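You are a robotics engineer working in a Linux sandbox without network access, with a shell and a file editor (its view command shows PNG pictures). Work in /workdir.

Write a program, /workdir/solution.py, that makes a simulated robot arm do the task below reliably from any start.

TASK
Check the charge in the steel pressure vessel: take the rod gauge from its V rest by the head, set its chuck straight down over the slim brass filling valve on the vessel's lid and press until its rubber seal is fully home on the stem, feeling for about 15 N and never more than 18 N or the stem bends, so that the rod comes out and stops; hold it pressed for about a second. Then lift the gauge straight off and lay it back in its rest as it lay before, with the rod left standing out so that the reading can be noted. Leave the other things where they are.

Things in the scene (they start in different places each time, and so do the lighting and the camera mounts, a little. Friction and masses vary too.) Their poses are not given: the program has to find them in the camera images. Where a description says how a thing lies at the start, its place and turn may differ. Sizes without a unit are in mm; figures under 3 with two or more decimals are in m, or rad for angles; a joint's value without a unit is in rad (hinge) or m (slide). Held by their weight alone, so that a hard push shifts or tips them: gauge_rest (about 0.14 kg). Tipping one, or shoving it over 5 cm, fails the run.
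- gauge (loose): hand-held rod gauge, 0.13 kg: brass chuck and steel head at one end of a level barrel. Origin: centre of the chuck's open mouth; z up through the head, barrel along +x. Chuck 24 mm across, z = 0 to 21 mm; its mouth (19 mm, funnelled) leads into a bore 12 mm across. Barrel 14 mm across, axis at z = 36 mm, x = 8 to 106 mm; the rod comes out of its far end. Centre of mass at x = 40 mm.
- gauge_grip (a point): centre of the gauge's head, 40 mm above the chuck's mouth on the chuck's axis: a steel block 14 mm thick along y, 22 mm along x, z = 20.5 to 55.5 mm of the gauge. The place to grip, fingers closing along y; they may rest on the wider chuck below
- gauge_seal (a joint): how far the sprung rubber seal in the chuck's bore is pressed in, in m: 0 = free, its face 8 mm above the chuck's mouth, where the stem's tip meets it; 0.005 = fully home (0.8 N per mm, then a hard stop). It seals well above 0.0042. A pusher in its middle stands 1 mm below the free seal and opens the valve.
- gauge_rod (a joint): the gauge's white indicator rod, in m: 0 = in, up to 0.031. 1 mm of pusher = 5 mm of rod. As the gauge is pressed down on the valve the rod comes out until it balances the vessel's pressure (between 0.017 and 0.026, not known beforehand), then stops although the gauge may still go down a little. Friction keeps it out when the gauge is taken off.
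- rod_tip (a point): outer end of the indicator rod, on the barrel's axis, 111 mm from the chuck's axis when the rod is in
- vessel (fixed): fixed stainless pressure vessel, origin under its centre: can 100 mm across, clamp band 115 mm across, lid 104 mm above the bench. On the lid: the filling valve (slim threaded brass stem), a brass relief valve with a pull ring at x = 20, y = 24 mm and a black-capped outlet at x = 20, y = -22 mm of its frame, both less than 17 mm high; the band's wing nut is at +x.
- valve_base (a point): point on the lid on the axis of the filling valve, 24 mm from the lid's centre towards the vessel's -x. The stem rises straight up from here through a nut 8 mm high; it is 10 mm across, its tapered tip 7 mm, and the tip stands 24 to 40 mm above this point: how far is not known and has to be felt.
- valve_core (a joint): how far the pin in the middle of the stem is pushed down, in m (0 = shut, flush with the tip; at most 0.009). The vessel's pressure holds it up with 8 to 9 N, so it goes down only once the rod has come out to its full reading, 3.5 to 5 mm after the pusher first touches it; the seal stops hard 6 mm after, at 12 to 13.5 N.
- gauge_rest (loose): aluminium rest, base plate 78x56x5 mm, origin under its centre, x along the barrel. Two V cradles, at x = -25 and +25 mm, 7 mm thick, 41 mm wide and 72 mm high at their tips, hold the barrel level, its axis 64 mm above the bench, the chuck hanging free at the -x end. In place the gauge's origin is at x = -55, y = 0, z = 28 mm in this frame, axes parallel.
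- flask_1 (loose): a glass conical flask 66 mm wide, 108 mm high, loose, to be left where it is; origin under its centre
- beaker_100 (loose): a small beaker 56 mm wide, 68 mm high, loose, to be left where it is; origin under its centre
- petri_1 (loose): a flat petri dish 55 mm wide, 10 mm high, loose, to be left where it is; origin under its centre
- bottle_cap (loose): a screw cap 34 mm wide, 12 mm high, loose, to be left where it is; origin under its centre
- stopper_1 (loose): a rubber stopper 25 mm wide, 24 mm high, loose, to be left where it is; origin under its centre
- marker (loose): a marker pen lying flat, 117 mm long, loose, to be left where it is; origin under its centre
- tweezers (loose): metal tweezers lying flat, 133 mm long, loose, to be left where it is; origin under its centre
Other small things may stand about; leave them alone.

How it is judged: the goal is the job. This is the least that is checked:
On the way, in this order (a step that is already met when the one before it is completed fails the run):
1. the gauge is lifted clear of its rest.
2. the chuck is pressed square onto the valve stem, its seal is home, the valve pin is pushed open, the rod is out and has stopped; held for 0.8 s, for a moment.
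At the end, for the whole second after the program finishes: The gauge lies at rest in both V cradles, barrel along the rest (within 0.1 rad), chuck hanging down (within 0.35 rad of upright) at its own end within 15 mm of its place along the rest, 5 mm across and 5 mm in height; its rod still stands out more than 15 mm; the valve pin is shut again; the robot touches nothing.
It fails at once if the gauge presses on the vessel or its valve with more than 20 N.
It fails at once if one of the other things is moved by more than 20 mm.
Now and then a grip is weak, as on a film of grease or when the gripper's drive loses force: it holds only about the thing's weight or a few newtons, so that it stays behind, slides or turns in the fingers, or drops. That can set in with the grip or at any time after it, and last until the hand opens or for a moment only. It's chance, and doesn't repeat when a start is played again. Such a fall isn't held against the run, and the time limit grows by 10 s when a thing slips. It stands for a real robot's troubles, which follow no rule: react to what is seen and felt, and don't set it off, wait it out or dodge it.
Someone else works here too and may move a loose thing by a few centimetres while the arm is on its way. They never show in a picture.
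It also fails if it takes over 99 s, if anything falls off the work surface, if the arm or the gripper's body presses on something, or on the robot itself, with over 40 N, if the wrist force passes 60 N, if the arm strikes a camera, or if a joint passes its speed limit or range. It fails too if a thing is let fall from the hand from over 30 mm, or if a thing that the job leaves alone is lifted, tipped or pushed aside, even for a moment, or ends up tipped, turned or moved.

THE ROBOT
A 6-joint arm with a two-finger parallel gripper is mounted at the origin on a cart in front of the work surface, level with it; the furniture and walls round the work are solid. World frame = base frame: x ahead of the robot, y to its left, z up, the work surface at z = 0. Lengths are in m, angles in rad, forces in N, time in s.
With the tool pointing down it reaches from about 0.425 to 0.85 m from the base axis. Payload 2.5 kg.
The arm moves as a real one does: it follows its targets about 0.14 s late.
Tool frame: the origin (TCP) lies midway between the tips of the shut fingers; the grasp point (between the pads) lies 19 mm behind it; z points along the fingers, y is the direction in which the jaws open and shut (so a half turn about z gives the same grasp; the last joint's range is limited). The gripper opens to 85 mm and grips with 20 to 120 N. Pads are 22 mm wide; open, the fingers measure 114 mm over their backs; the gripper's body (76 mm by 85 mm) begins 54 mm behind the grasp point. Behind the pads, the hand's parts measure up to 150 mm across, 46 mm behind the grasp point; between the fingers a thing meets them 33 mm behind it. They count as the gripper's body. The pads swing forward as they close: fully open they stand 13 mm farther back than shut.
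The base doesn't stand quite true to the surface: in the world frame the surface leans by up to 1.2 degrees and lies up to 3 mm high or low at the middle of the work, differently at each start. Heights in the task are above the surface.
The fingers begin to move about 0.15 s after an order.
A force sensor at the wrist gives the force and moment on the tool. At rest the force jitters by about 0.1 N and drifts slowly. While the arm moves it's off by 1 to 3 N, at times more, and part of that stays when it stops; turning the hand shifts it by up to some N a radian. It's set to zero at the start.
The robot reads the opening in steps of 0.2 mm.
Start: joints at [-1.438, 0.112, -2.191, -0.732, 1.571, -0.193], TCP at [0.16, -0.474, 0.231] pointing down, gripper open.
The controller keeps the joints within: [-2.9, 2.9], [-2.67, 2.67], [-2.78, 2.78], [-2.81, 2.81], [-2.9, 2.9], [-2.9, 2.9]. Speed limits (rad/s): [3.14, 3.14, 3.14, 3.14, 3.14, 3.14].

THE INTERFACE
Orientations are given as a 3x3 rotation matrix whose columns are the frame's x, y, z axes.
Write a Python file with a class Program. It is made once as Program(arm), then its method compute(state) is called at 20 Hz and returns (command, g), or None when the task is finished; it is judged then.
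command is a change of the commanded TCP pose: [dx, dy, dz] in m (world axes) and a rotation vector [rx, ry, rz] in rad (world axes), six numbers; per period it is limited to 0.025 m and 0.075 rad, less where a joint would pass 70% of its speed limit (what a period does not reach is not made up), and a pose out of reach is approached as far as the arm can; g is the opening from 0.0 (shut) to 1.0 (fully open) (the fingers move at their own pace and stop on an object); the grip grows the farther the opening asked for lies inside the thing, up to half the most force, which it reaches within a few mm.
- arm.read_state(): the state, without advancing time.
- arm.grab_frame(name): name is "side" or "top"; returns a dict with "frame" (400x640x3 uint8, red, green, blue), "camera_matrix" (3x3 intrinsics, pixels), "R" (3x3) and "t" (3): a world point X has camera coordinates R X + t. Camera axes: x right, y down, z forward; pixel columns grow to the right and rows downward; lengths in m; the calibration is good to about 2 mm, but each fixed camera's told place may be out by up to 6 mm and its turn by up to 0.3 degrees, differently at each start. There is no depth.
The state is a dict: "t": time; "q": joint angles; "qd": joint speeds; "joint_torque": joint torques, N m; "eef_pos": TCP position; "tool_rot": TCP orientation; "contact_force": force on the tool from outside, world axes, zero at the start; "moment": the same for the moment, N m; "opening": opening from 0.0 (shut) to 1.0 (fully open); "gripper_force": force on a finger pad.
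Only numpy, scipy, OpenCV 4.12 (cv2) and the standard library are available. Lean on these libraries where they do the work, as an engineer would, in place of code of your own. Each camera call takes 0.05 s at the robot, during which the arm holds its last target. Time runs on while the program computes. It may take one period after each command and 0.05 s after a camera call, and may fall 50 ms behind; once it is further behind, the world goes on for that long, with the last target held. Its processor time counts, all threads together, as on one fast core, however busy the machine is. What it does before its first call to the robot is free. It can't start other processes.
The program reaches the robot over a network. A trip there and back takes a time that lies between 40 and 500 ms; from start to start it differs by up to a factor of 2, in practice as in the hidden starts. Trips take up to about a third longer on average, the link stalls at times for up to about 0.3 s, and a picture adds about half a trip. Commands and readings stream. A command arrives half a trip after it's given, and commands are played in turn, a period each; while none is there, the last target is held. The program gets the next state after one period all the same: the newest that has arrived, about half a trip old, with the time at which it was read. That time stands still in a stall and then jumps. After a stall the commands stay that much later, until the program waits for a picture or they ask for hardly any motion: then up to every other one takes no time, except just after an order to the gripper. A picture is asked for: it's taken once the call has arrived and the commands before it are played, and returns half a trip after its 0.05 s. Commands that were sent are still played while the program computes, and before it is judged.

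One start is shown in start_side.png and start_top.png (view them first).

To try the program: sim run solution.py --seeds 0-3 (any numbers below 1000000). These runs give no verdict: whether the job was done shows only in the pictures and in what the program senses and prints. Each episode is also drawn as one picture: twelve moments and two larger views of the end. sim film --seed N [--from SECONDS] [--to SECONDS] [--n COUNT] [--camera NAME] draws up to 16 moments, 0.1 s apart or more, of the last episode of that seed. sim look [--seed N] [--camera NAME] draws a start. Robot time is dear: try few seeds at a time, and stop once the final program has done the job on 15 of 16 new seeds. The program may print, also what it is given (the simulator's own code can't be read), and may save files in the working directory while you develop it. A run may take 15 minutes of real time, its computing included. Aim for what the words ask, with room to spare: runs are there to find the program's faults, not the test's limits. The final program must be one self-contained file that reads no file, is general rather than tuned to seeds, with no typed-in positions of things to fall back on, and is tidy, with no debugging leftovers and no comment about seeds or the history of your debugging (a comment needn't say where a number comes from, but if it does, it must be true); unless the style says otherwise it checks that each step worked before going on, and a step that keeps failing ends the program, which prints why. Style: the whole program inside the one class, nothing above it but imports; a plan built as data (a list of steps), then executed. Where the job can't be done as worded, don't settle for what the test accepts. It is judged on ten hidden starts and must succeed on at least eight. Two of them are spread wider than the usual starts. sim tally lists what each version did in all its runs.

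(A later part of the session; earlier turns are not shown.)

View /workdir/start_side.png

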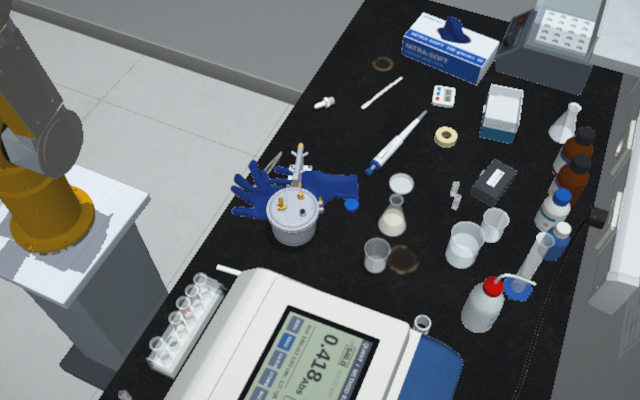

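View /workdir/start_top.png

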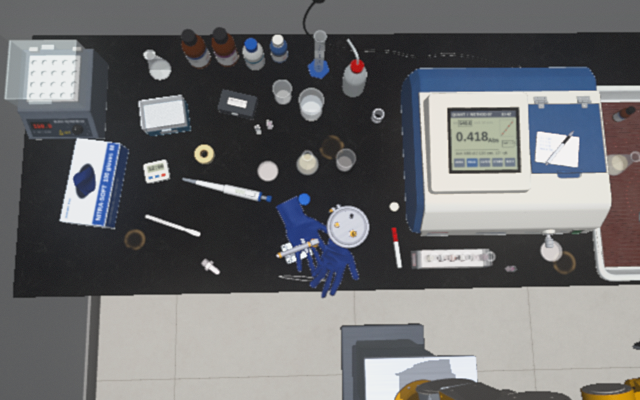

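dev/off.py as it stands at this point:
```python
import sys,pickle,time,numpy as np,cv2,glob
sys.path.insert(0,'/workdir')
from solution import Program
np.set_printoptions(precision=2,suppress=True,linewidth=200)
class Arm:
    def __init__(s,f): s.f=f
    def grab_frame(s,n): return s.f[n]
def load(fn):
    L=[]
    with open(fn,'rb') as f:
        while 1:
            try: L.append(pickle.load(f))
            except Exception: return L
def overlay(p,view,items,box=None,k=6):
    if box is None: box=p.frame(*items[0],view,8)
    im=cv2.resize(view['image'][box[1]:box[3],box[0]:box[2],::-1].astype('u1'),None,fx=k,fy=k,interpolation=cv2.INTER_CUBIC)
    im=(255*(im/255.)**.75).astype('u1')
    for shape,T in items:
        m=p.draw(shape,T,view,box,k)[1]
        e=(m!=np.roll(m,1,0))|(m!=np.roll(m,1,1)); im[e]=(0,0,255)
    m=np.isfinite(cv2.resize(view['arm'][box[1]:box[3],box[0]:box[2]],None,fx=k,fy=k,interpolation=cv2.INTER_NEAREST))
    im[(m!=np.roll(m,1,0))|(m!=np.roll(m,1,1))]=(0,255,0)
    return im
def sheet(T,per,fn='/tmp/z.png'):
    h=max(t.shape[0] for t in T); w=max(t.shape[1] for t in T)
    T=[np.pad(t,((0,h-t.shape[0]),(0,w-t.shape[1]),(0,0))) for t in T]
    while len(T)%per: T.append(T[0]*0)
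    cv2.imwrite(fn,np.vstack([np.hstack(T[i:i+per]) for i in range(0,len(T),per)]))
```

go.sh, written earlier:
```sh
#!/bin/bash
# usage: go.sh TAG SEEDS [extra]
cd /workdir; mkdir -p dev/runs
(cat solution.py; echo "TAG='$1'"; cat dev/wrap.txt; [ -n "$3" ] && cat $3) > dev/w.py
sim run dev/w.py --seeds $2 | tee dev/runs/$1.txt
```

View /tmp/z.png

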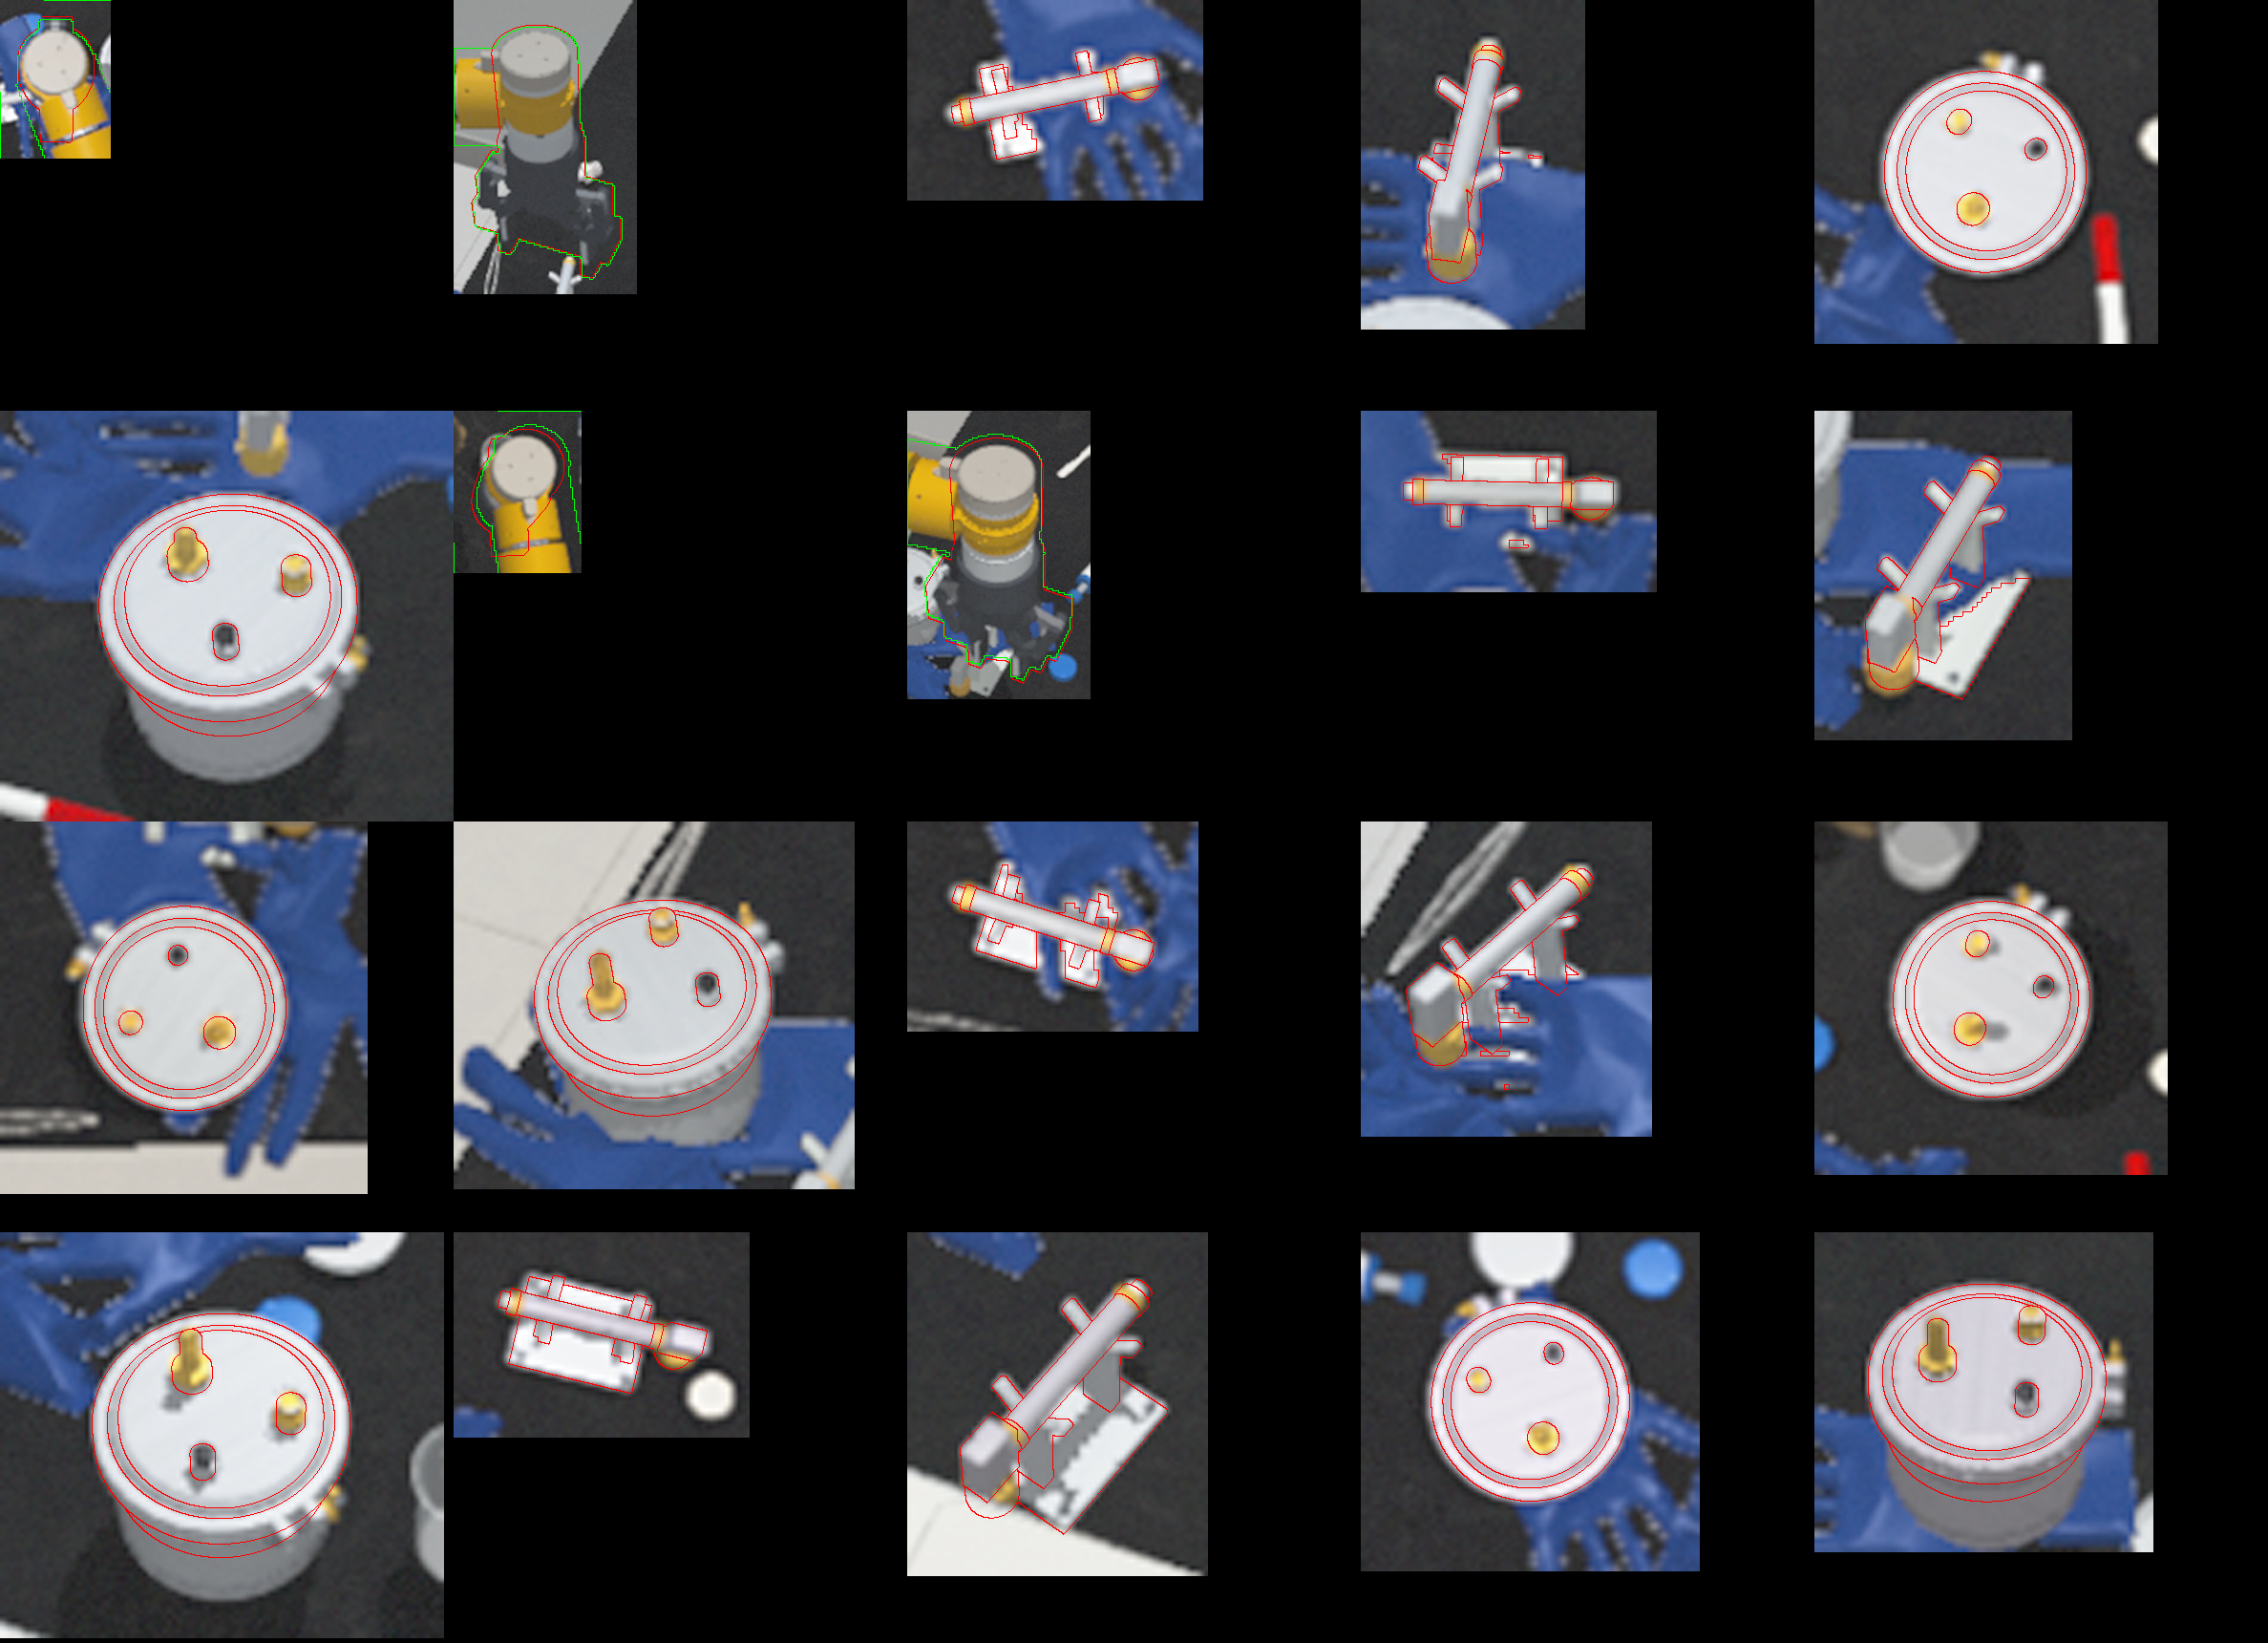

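```bash
cd /workdir; dev/go.sh a 1; cat > dev/pl.py <<'E'
from off import *
L=load(sys.argv[1]); steps=sys.argv[2].split(','); n=int(sys.argv[3]) if len(sys.argv)>3 else 3
S=[x for x in L if x[0]=='st' and x[1] in steps]
for i,(_,c,st,T,g) in enumerate(S):
    if i%n==0: print(c[:5],'%.2f'%st['t'],T[:3,3]*1000,(st['eef_pos']-T[:3,3])*1000,'F',st['contact_force'],'M',st['moment']*100,'%.1f %.1f'%(st['opening']*85,st['gripper_force']))
E
cd dev; python3 pl.py runs/a_*.pkl press 4
```

```text
seed 1: ran (59.33 s, 0.26 s of it while the program computed)
  peaks (forces smoothed over 0.04 s; joint_speed as a share of its limit): {'wrist_N': 19.95, 'joint_speed': 0.29}
  printed:
    [0.0] survey
    /workdir/dev/runs/a_38bc5f1d.pkl
    [0.0] calibrate
    adjust [-3.04  2.31  0.41 -1.66 -2.67  0.42  0.75  1.53  0.29 -1.42  0.48 -0.13  4.38 -6.46  0.96  4.08 -6.8   0.77] 2.8198392303494817
    stem 0.03600000000000001
    [6.6] grip
    shown [0.68 0.89]
    [11.9] lift
    shown [0.9  0.94 0.89]
    hold [-1.93 -0.13 -0.5 ] 0.000792480122566101 True
    [13.0] aim
    shown [0.96 0.97]
    hold [ 0.01 -0.    0.1 ] -0.005617978346268629 True
    [16.1] press
    [45.7] read
    shown [0.96 0.96]
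    hold [-0.39 -0.26  0.14] 0.0003586239683636608 True
    [46.2] lay back
    shown [0.91 0.93 0.95]
    hold [-0.34 -0.75  0.81] -0.0026448489192800345 True
    [54.9] search
    57.4 s: the gauge is back in its rest with the rod out.
seed 1 drawn, picture: /workdir/pics/film_7_1.png
1 run
press 16.12 [412.42 285.13 182.22] [0.  0.  0.1] F [-0.82  1.16 -1.09] M [-2.54  0.14  2.06] 13.0 61.7
press 16.94 [412.36 285.09 180.18] [-0.18  0.06  1.99] F [-0.82  1.26 -0.92] M [-2.17  0.43  1.  ] 13.0 61.7
press 17.14 [412.26 285.02 176.56] [-0.07  0.17  5.05] F [-0.79  1.49 -1.01] M [-3.38  1.17  2.07] 13.0 61.7
press 17.34 [412.15 284.95 172.76] [-0.1   0.14  6.29] F [-0.62  1.01 -1.83] M [-3.03  0.38  0.84] 13.0 61.7
press 17.54 [412.08 284.9  170.19] [-0.36  0.43  5.05] F [-0.47  1.82 -1.05] M [-3.15  0.9   2.57] 13.0 61.7
press 17.74 [412.07 284.89 169.8 ] [-0.3   0.15  1.88] F [-0.69  2.09 -1.17] M [-3.23  1.74  1.88] 13.0 61.7
press 17.95 [412.07 284.89 169.8 ] [-0.28  0.   -0.1 ] F [-0.61  1.52 -1.15] M [-4.26  0.62  3.09] 13.0 61.7
press 18.14 [411.89 284.92 169.7 ] [0. 0. 0.] F [-0.58  1.39 -1.07] M [-3.95  0.85  1.09] 13.0 61.7
press 18.34 [411.89 284.92 169.7 ] [-0.02  0.   -0.01] F [-0.52  1.45 -0.98] M [-4.39  1.17  1.72] 13.0 61.7
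press 18.55 [411.89 284.92 169.47] [-0.04 -0.01  0.17] F [-0.64  1.42 -0.98] M [-2.67  0.98  1.58] 13.0 61.7
press 18.74 [411.89 284.92 169.17] [-0.07  0.01  0.42] F [-0.73  1.35 -0.79] M [-3.22  1.52  2.57] 13.0 61.7
press 18.94 [411.89 284.92 168.88] [-0.08 -0.03  0.36] F [-0.57  1.2  -0.99] M [-3.74  1.38  2.36] 13.0 61.7
press 19.15 [411.89 284.92 168.58] [-0.07 -0.03  0.36] F [-0.59  1.05 -1.19] M [-5.56  1.43  1.79] 13.0 61.7
press 19.34 [411.89 284.92 168.28] [-0.05 -0.04  0.4 ] F [-0.55  1.25 -1.11] M [-4.4   0.04  0.98] 13.0 61.7
press 19.54 [411.89 284.92 167.98] [-0.08 -0.03  0.4 ] F [-0.53  0.96 -1.07] M [-3.18 -0.3   2.19] 13.0 61.7
press 19.75 [411.89 284.92 167.68] [-0.08 -0.05  0.39] F [-0.64  1.06 -1.05] M [-3.41  1.03  2.19] 13.0 61.7
press 19.94 [411.89 284.92 167.38] [-0.06 -0.01  0.42] F [-0.62  1.15 -1.15] M [-3.78  0.89  2.62] 13.0 61.7
press 20.15 [411.89 284.92 167.08] [-0.06 -0.03  0.41] F [-0.75  1.2  -1.1 ] M [-3.64  1.32  1.69] 13.0 61.7
press 20.34 [411.89 284.92 166.78] [-0.07 -0.02  0.41] F [-0.59  1.28 -1.18] M [-3.56  1.18  2.26] 13.0 61.7
press 20.54 [411.89 284.92 166.48] [-0.08 -0.01  0.4 ] F [-0.51  1.3  -1.04] M [-4.29  2.38  2.68] 13.0 61.7
press 20.74 [411.89 284.92 166.18] [-0.07 -0.01  0.41] F [-0.65  1.09 -0.97] M [-4.2  -0.19  0.7 ] 13.0 61.7
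press 20.95 [411.89 284.92 165.88] [-0.07 -0.02  0.4 ] F [-0.67  1.   -1.12] M [-3.8   1.19  1.05] 13.0 61.7
press 21.13 [411.89 284.92 165.58] [-0.07 -0.01  0.44] F [-0.62  1.21 -1.05] M [-4.07  0.57  2.39] 13.0 61.7
press 21.34 [411.89 284.92 165.28] [-0.08 -0.01  0.42] F [-0.56  1.25 -1.11] M [-4.16  1.35  2.51] 13.0 61.7
press 21.54 [411.89 284.92 164.98] [-0.09 -0.04  0.4 ] F [-0.57  1.3  -0.98] M [-3.76  0.68  1.33] 13.0 61.7
press 21.73 [411.89 284.92 164.68] [-0.09 -0.01  0.41] F [-0.52  1.14 -0.76] M [-3.84  0.37  1.54] 13.0 61.7
press 21.94 [411.89 284.92 164.38] [-0.05 -0.03  0.41] F [-0.57  1.27 -0.97] M [-3.28  0.94  1.22] 13.0 61.7
press 22.14 [411.89 284.92 164.08] [-0.08 -0.01  0.42] F [-0.48  1.44 -1.11] M [-3.31  1.06  1.51] 13.0 61.7
press 22.34 [411.89 284.92 163.78] [-0.06 -0.02  0.42] F [-0.56  1.31 -0.89] M [-3.43  0.61  1.97] 13.0 61.7
press 22.54 [411.89 284.92 163.48] [-0.08 -0.01  0.41] F [-0.54  1.41 -0.85] M [-3.38  2.63  1.57] 13.0 61.7
press 22.74 [411.89 284.92 163.19] [-0.08 -0.03  0.4 ] F [-0.57  1.24 -0.94] M [-3.72  0.4   1.39] 13.0 61.7
press 22.94 [411.89 284.92 162.89] [-0.08 -0.03  0.39] F [-0.46  1.59 -0.78] M [-2.92  0.21  1.59] 13.0 61.7
press 23.14 [411.89 284.92 162.59] [-0.07 -0.03  0.4 ] F [-0.6   1.55 -0.85] M [-3.63  0.69  1.6 ] 13.0 61.7
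press 23.35 [411.89 284.92 162.29] [-0.08 -0.02  0.39] F [-0.72  1.41 -0.75] M [-3.33  0.87  1.84] 13.0 61.7
press 23.55 [411.89 284.92 161.99] [-0.06 -0.01  0.42] F [-0.5   1.54 -0.79] M [-1.78  0.36  2.77] 13.0 61.6
press 23.74 [411.89 284.92 161.7 ] [-0.03 -0.    0.46] F [-0.62  1.38 -0.62] M [-4.2   2.88  1.87] 13.0 61.6
press 23.94 [411.89 284.92 161.42] [0.15 0.08 0.69] F [-0.5   1.39  0.56] M [-5.83  5.26  1.55] 13.0 61.8
press 24.15 [411.89 284.92 161.17] [0.32 0.15 0.85] F [-1.05  1.24  2.5 ] M [-8.82 10.99  2.18] 13.0 61.9
press 24.35 [411.88 284.91 160.97] [0.43 0.22 0.9 ] F [-1.24  0.98  4.55] M [-9.26 15.19  2.09] 13.0 62.2
press 24.54 [411.88 284.91 160.79] [0.41 0.19 0.8 ] F [-0.71  1.33  5.07] M [-5.14  6.02  2.35] 13.0 62.5
press 24.74 [411.88 284.91 160.61] [0.4  0.18 0.72] F [-0.44  1.55  5.3 ] M [-4.2   1.69  2.28] 13.0 62.5
press 24.95 [411.88 284.91 160.44] [0.38 0.2  0.72] F [-0.6   1.5   5.34] M [-4.05  2.18  1.19] 13.0 62.5
press 25.14 [411.88 284.91 160.27] [0.41 0.2  0.74] F [-0.51  1.43  5.56] M [-4.23  3.61  2.  ] 13.0 62.5
press 25.34 [411.88 284.91 160.1 ] [0.41 0.19 0.74] F [-0.69  1.46  5.59] M [-5.04  5.33  2.04] 13.0 62.5
press 25.53 [411.88 284.91 159.93] [0.4  0.2  0.75] F [-0.62  1.4   5.53] M [-4.47  6.45  2.24] 13.0 62.5
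press 25.74 [411.88 284.91 159.77] [0.41 0.21 0.76] F [-0.86  1.27  5.85] M [-8.18 10.05  0.77] 13.0 62.5
press 25.94 [411.88 284.91 159.61] [0.45 0.2  0.79] F [-0.97  1.34  6.19] M [-7.99 13.25  1.16] 13.0 62.5
press 26.14 [411.88 284.91 159.45] [0.44 0.23 0.78] F [-1.09  1.05  6.12] M [-10.76  15.45   1.59] 13.0 62.6
press 26.34 [411.87 284.91 159.3 ] [0.43 0.21 0.79] F [-1.15  1.23  6.4 ] M [-11.38  17.58   0.92] 13.0 62.6
press 26.55 [411.86 284.9  159.14] [0.46 0.21 0.77] F [-1.42  0.94  6.51] M [-13.16  21.73   1.66] 13.0 62.6
press 26.74 [411.83 284.89 159.  ] [0.49 0.24 0.82] F [-1.48  0.88  6.71] M [-13.68  22.5    1.66] 13.0 62.6
press 26.94 [411.79 284.87 158.85] [0.52 0.26 0.83] F [-1.6   0.99  6.86] M [-13.57  24.66   2.38] 13.0 62.6
press 27.15 [411.75 284.85 158.71] [0.58 0.28 0.86] F [-1.57  0.79  7.  ] M [-15.77  24.24   2.22] 13.0 62.7
press 27.34 [411.72 284.84 158.57] [0.61 0.31 0.93] F [-1.49  0.93  7.11] M [-14.66  24.59   0.32] 13.0 62.7
press 27.54 [411.69 284.82 158.44] [0.64 0.32 0.96] F [-1.43  0.9   7.19] M [-14.37  24.4    0.1 ] 13.0 62.7
press 27.73 [411.65 284.8  158.3 ] [0.65 0.33 0.97] F [-1.64  0.86  7.27] M [-14.99  24.36   2.36] 13.0 62.7
press 27.95 [411.61 284.78 158.17] [0.7  0.35 1.02] F [-1.66  0.9   7.41] M [-15.2   24.92   2.09] 13.0 62.7
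press 28.14 [411.58 284.76 158.04] [0.74 0.35 1.05] F [-1.46  0.9   7.64] M [-15.54  23.77   0.89] 13.0 62.7
press 28.35 [411.55 284.75 157.91] [0.76 0.38 1.1 ] F [-1.4   0.93  7.7 ] M [-13.87  23.93   1.82] 13.0 62.7
press 28.55 [411.53 284.73 157.79] [0.79 0.4  1.12] F [-1.52  0.77  7.79] M [-14.56  24.67   1.36] 13.0 62.8
press 28.74 [411.49 284.71 157.66] [0.82 0.42 1.17] F [-1.53  0.96  7.96] M [-14.16  23.48   0.74] 13.0 62.8
press 28.94 [411.47 284.69 157.54] [0.85 0.45 1.2 ] F [-1.44  0.88  8.08] M [-13.97  24.04   1.79] 13.0 62.8
press 29.14 [411.44 284.68 157.42] [0.84 0.45 1.21] F [-1.45  0.96  8.07] M [-14.82  23.65   1.07] 13.0 62.8
press 29.33 [411.42 284.67 157.3 ] [0.88 0.47 1.24] F [-1.47  0.89  8.16] M [-15.28  23.1    0.11] 13.0 62.8
press 29.55 [411.39 284.66 157.19] [0.91 0.47 1.27] F [-1.47  1.06  8.41] M [-13.83  23.15   0.87] 13.0 62.8
press 29.74 [411.37 284.65 157.08] [0.93 0.47 1.29] F [-1.5   1.02  8.47] M [-14.45  22.29   1.41] 13.0 62.8
press 29.95 [411.34 284.63 156.97] [0.96 0.51 1.33] F [-1.4   1.01  8.5 ] M [-14.91  25.22   1.36] 13.0 62.9
press 30.14 [411.31 284.62 156.86] [1.02 0.53 1.4 ] F [-1.62  0.94  8.69] M [-14.15  24.62   1.08] 13.0 62.9
press 30.35 [411.27 284.6  156.75] [1.03 0.54 1.38] F [-1.49  0.98  8.83] M [-14.46  23.13   1.68] 13.0 62.9
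press 30.54 [411.25 284.59 156.65] [1.04 0.53 1.42] F [-1.46  1.07  8.87] M [-12.84  22.86   1.9 ] 13.0 62.9
press 30.74 [411.22 284.58 156.55] [1.07 0.55 1.46] F [-1.55  1.17  8.93] M [-13.42  22.5    1.32] 13.0 62.9
press 30.94 [411.19 284.57 156.45] [1.11 0.54 1.49] F [-1.45  1.13  8.88] M [-13.37  23.74   1.07] 13.0 62.9
press 31.14 [411.17 284.56 156.35] [1.13 0.56 1.51] F [-1.54  1.07  9.04] M [-13.81  23.42   1.69] 13.0 62.9
press 31.35 [411.14 284.55 156.25] [1.16 0.56 1.52] F [-1.5   1.08  9.34] M [-12.99  22.9    1.28] 13.0 62.9
press 31.54 [411.11 284.54 156.16] [1.2  0.6  1.58] F [-1.48  1.05  9.33] M [-12.82  23.9    2.11] 13.0 62.9
press 31.74 [411.07 284.53 156.07] [1.24 0.6  1.6 ] F [-1.59  0.95  9.5 ] M [-13.57  22.85   1.38] 13.0 63.0
press 31.94 [411.03 284.52 155.98] [1.26 0.6  1.59] F [-1.62  1.08  9.44] M [-14.3   22.91   1.44] 13.0 63.0
press 32.15 [411.   284.5  155.89] [1.28 0.62 1.64] F [-1.59  1.07  9.58] M [-13.02  21.62   1.59] 13.0 63.0
press 32.34 [410.97 284.49 155.8 ] [1.31 0.63 1.68] F [-1.53  1.14  9.67] M [-12.92  21.06   2.01] 13.0 63.0
press 32.53 [410.94 284.48 155.71] [1.35 0.64 1.72] F [-1.58  1.11  9.74] M [-11.14  18.66   2.29] 13.0 63.0
press 32.74 [410.9  284.47 155.63] [1.37 0.63 1.71] F [-1.52  1.03  9.86] M [-11.85  17.88   1.66] 13.0 63.0
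press 32.94 [410.88 284.47 155.55] [1.4  0.66 1.76] F [-1.42  1.25  9.98] M [-11.98  18.11   2.27] 13.0 63.0
press 33.15 [410.85 284.46 155.46] [1.43 0.68 1.79] F [-1.55  1.13 10.02] M [-9.81 15.89  1.77] 13.0 63.0
press 33.34 [410.82 284.45 155.38] [1.45 0.67 1.82] F [-1.48  1.15 10.07] M [-9.13 14.82  1.47] 13.0 63.0
press 33.53 [410.8  284.44 155.3 ] [1.49 0.68 1.86] F [-1.58  1.24  9.97] M [-9.88 14.31  3.27] 13.0 63.0
press 33.75 [410.77 284.44 155.22] [1.48 0.68 1.85] F [-1.49  1.21  9.95] M [-10.49  15.38   1.76] 13.0 63.0
press 33.94 [410.75 284.43 155.15] [1.51 0.69 1.88] F [-1.49  1.22  9.99] M [-9.63 14.53  1.95] 13.0 63.0
press 34.14 [410.73 284.42 155.07] [1.52 0.7  1.9 ] F [-1.32  1.11 10.15] M [-8.81 14.07  1.42] 13.0 63.0
press 34.34 [410.71 284.42 154.99] [1.56 0.71 1.93] F [-1.44  1.11 10.19] M [-8.72 12.23  1.88] 13.0 63.0
press 34.54 [410.7  284.41 154.91] [1.56 0.7  1.93] F [-1.31  1.21 10.34] M [-8.51 12.42  1.4 ] 13.0 63.0
press 34.74 [410.68 284.41 154.84] [1.58 0.72 1.95] F [-1.36  1.2  10.32] M [-8.25 11.8   2.01] 13.0 63.0
press 34.95 [410.67 284.4  154.77] [1.58 0.71 1.94] F [-1.29  1.01 10.41] M [-7.45 12.72  1.69] 13.0 63.0
press 35.15 [410.66 284.39 154.7 ] [1.6  0.72 1.98] F [-1.21  1.1  10.45] M [-8.14 12.6   1.59] 13.0 63.0
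press 35.34 [410.64 284.39 154.62] [1.62 0.73 2.  ] F [-1.29  1.16 10.49] M [-7.83 12.14  2.44] 13.0 63.0
press 35.54 [410.63 284.38 154.56] [1.63 0.72 2.  ] F [-1.29  1.13 10.52] M [-7.42 11.35  2.38] 13.0 63.0
press 35.74 [410.61 284.38 154.49] [1.63 0.72 2.01] F [-1.37  1.17 10.56] M [-7.65 12.55  1.85] 13.0 63.0
press 35.93 [410.59 284.37 154.42] [1.66 0.74 2.03] F [-1.33  1.19 10.72] M [-7.73 12.96  0.98] 13.0 63.0
press 36.14 [410.57 284.37 154.35] [1.68 0.74 2.04] F [-1.4   1.22 10.75] M [-7.39 12.06  2.89] 13.0 63.0
press 36.34 [410.56 284.36 154.29] [1.68 0.74 2.04] F [-1.35  1.22 10.78] M [-8.31 11.9   2.16] 13.0 63.0
press 36.54 [410.54 284.36 154.23] [1.71 0.76 2.07] F [-1.43  1.28 10.89] M [-7.27 11.56  0.89] 13.0 63.0
press 36.74 [410.52 284.35 154.16] [1.73 0.74 2.09] F [-1.28  1.13 10.86] M [-6.99 10.67  2.52] 13.0 63.0
press 36.93 [410.51 284.35 154.1 ] [1.73 0.74 2.08] F [-1.32  1.24 10.91] M [-6.53 10.34  2.31] 13.0 63.0
press 37.14 [410.5  284.34 154.04] [1.75 0.75 2.11] F [-1.22  1.17 11.  ] M [-5.94 10.67  2.41] 13.0 63.1
press 37.34 [410.49 284.34 153.98] [1.74 0.76 2.12] F [-1.19  1.29 10.94] M [-6.68 10.19  2.66] 13.0 63.1
press 37.54 [410.49 284.34 153.91] [1.75 0.76 2.13] F [-1.2   1.17 10.95] M [-6.44 10.89  1.39] 13.0 63.1
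press 37.74 [410.48 284.34 153.85] [1.76 0.79 2.14] F [-1.17  1.13 10.98] M [-8.35 10.16  1.56] 13.0 63.1
press 37.94 [410.48 284.34 153.8 ] [1.77 0.78 2.15] F [-1.29  1.23 11.12] M [-7.51 12.17  2.71] 13.0 63.1
press 38.13 [410.47 284.33 153.74] [1.75 0.76 2.12] F [-1.17  1.21 11.03] M [-6.85 11.07 -0.02] 13.0 63.1
press 38.35 [410.47 284.33 153.68] [1.78 0.79 2.17] F [-1.1   1.13 11.17] M [-9.13 11.97  0.91] 13.0 63.1
press 38.55 [410.46 284.33 153.62] [1.77 0.77 2.16] F [-1.18  1.18 11.1 ] M [-8.43 13.92  1.49] 13.0 63.1
press 38.74 [410.46 284.33 153.56] [1.78 0.78 2.16] F [-1.25  1.09 11.22] M [-8.07 11.97  1.55] 13.0 63.1
press 38.95 [410.45 284.33 153.51] [1.8  0.78 2.19] F [-1.25  1.18 11.29] M [-8.96 13.    2.5 ] 13.0 63.1
press 39.14 [410.45 284.32 153.45] [1.78 0.79 2.18] F [-1.31  1.17 11.33] M [-7.62 12.82  1.05] 13.0 63.1
press 39.34 [410.44 284.32 153.4 ] [1.81 0.8  2.19] F [-1.17  1.26 11.32] M [-9.47 14.39  2.47] 13.0 63.1
press 39.54 [410.43 284.32 153.35] [1.81 0.79 2.19] F [-1.24  1.17 11.41] M [-8.27 14.14  1.93] 13.0 63.1
press 39.74 [410.43 284.32 153.29] [1.82 0.79 2.2 ] F [-1.32  1.2  11.46] M [-9.42 14.42  1.81] 13.0 63.1
press 39.85 [410.42 284.31 153.24] [1.85 0.8  2.24] F [-1.32  1.18 11.49] M [-8.88 16.94  0.69] 13.0 63.2
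press 40.15 [410.38 284.3  153.2 ] [1.88 0.82 2.26] F [-1.72  1.   12.07] M [-13.75  23.59   1.14] 13.0 63.3
press 40.34 [410.32 284.28 153.17] [1.94 0.87 2.28] F [-1.89  0.92 12.4 ] M [-14.13  27.68   2.92] 13.0 63.3
press 40.54 [410.26 284.26 153.13] [1.98 0.86 2.29] F [-1.86  1.06 12.34] M [-14.43  25.31   2.07] 13.0 63.4
press 40.75 [410.22 284.24 153.1 ] [2.01 0.88 2.34] F [-1.69  1.06 12.33] M [-11.25  20.82   2.72] 13.0 63.4
press 40.95 [410.18 284.23 153.07] [2.05 0.89 2.37] F [-1.47  1.02 12.26] M [-10.24  16.74   1.7 ] 13.0 63.4
press 41.13 [410.18 284.23 153.03] [2.05 0.88 2.42] F [-1.21  1.25 12.16] M [-8.46 11.99  1.26] 13.0 63.3
press 41.34 [410.17 284.23 152.99] [2.05 0.89 2.47] F [-1.04  1.27 12.12] M [-7.1   9.82  2.08] 13.0 63.3
press 41.54 [410.17 284.23 152.95] [2.05 0.88 2.52] F [-1.13  1.33 12.05] M [-7.13  9.94  2.61] 13.0 63.3
press 41.74 [410.16 284.23 152.92] [2.07 0.89 2.51] F [-1.55  1.04 12.82] M [-11.18  19.28   2.43] 13.0 63.4
press 41.94 [410.11 284.21 152.9 ] [2.16 0.9  2.51] F [-1.97  1.01 13.26] M [-14.14  28.62   1.53] 13.0 63.5
press 42.15 [410.03 284.18 152.89] [2.24 0.95 2.53] F [-2.12  0.88 13.54] M [-16.98  31.9    1.8 ] 13.0 63.5
press 42.33 [409.98 284.16 152.88] [2.26 0.96 2.52] F [-1.7   1.05 13.43] M [-13.76  23.87   1.69] 13.0 63.5
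press 42.54 [409.94 284.15 152.86] [2.31 0.98 2.58] F [-1.49  1.23 13.38] M [-10.43  16.79   1.94] 13.0 63.5
press 42.74 [409.92 284.15 152.85] [2.31 0.95 2.56] F [-1.32  1.3  13.27] M [-8.92 13.82  2.01] 13.0 63.5
press 42.94 [409.91 284.14 152.83] [2.3  0.95 2.58] F [-1.23  1.31 13.11] M [-7.5  10.17  1.83] 13.0 63.5
press 43.14 [409.91 284.14 152.81] [2.3  0.96 2.61] F [-1.16  1.32 13.09] M [-5.43  8.91  1.38] 13.0 63.5
press 43.35 [409.91 284.14 152.79] [2.3  0.95 2.64] F [-1.15  1.31 13.  ] M [-5.14  9.46  2.43] 13.0 63.5
press 43.54 [409.91 284.14 152.95] [2.3  0.98 2.48] F [-1.15  1.37 12.94] M [-5.03  8.23  1.26] 13.0 63.5
press 43.74 [409.91 284.14 154.24] [2.33 0.95 1.19] F [-1.15  1.35 12.88] M [-6.26  8.74  2.11] 13.0 63.5
press 43.94 [409.91 284.14 156.57] [ 2.29  0.97 -1.15] F [-1.15  1.33 12.99] M [-6.12  8.24  2.13] 13.0 63.5
press 44.14 [409.91 284.14 159.69] [ 2.14  0.87 -3.62] F [ 1.93  2.58 10.98] M [ 23.41 -56.98   3.13] 13.0 63.3
press 44.34 [409.91 284.14 163.34] [ 1.64  0.55 -5.6 ] F [5.06 3.51 4.92] M [  43.26 -125.01    3.62] 13.0 62.4
press 44.54 [409.91 284.14 167.28] [ 0.98 -0.07 -8.12] F [14.34  7.49 -9.37] M [ 135.67 -327.39    5.06] 13.0 60.4
press 44.74 [409.91 284.14 171.25] [ 0.5  -0.35 -8.53] F [ 4.96  2.63 -0.28] M [  23.87 -133.      2.2 ] 13.0 61.9
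press 44.94 [409.91 284.14 175.  ] [-0.99 -0.81 -9.61] F [ 1.04  1.65 -1.23] M [  6.46 -33.14   1.68] 13.0 61.8
press 45.15 [409.91 284.14 178.28] [-0.63 -0.58 -7.71] F [-0.65  1.41 -0.7 ] M [-5.41 -0.45  1.77] 13.0 61.8
press 45.34 [409.91 284.14 180.83] [-0.2  -0.37 -6.01] F [-0.53  1.31 -1.02] M [-3.21  0.31  1.31] 13.0 61.8
press 45.54 [409.91 284.14 182.4 ] [-0.12 -0.16 -4.12] F [-0.53  1.11 -1.21] M [-4.76  0.9   1.87] 13.0 61.8
```

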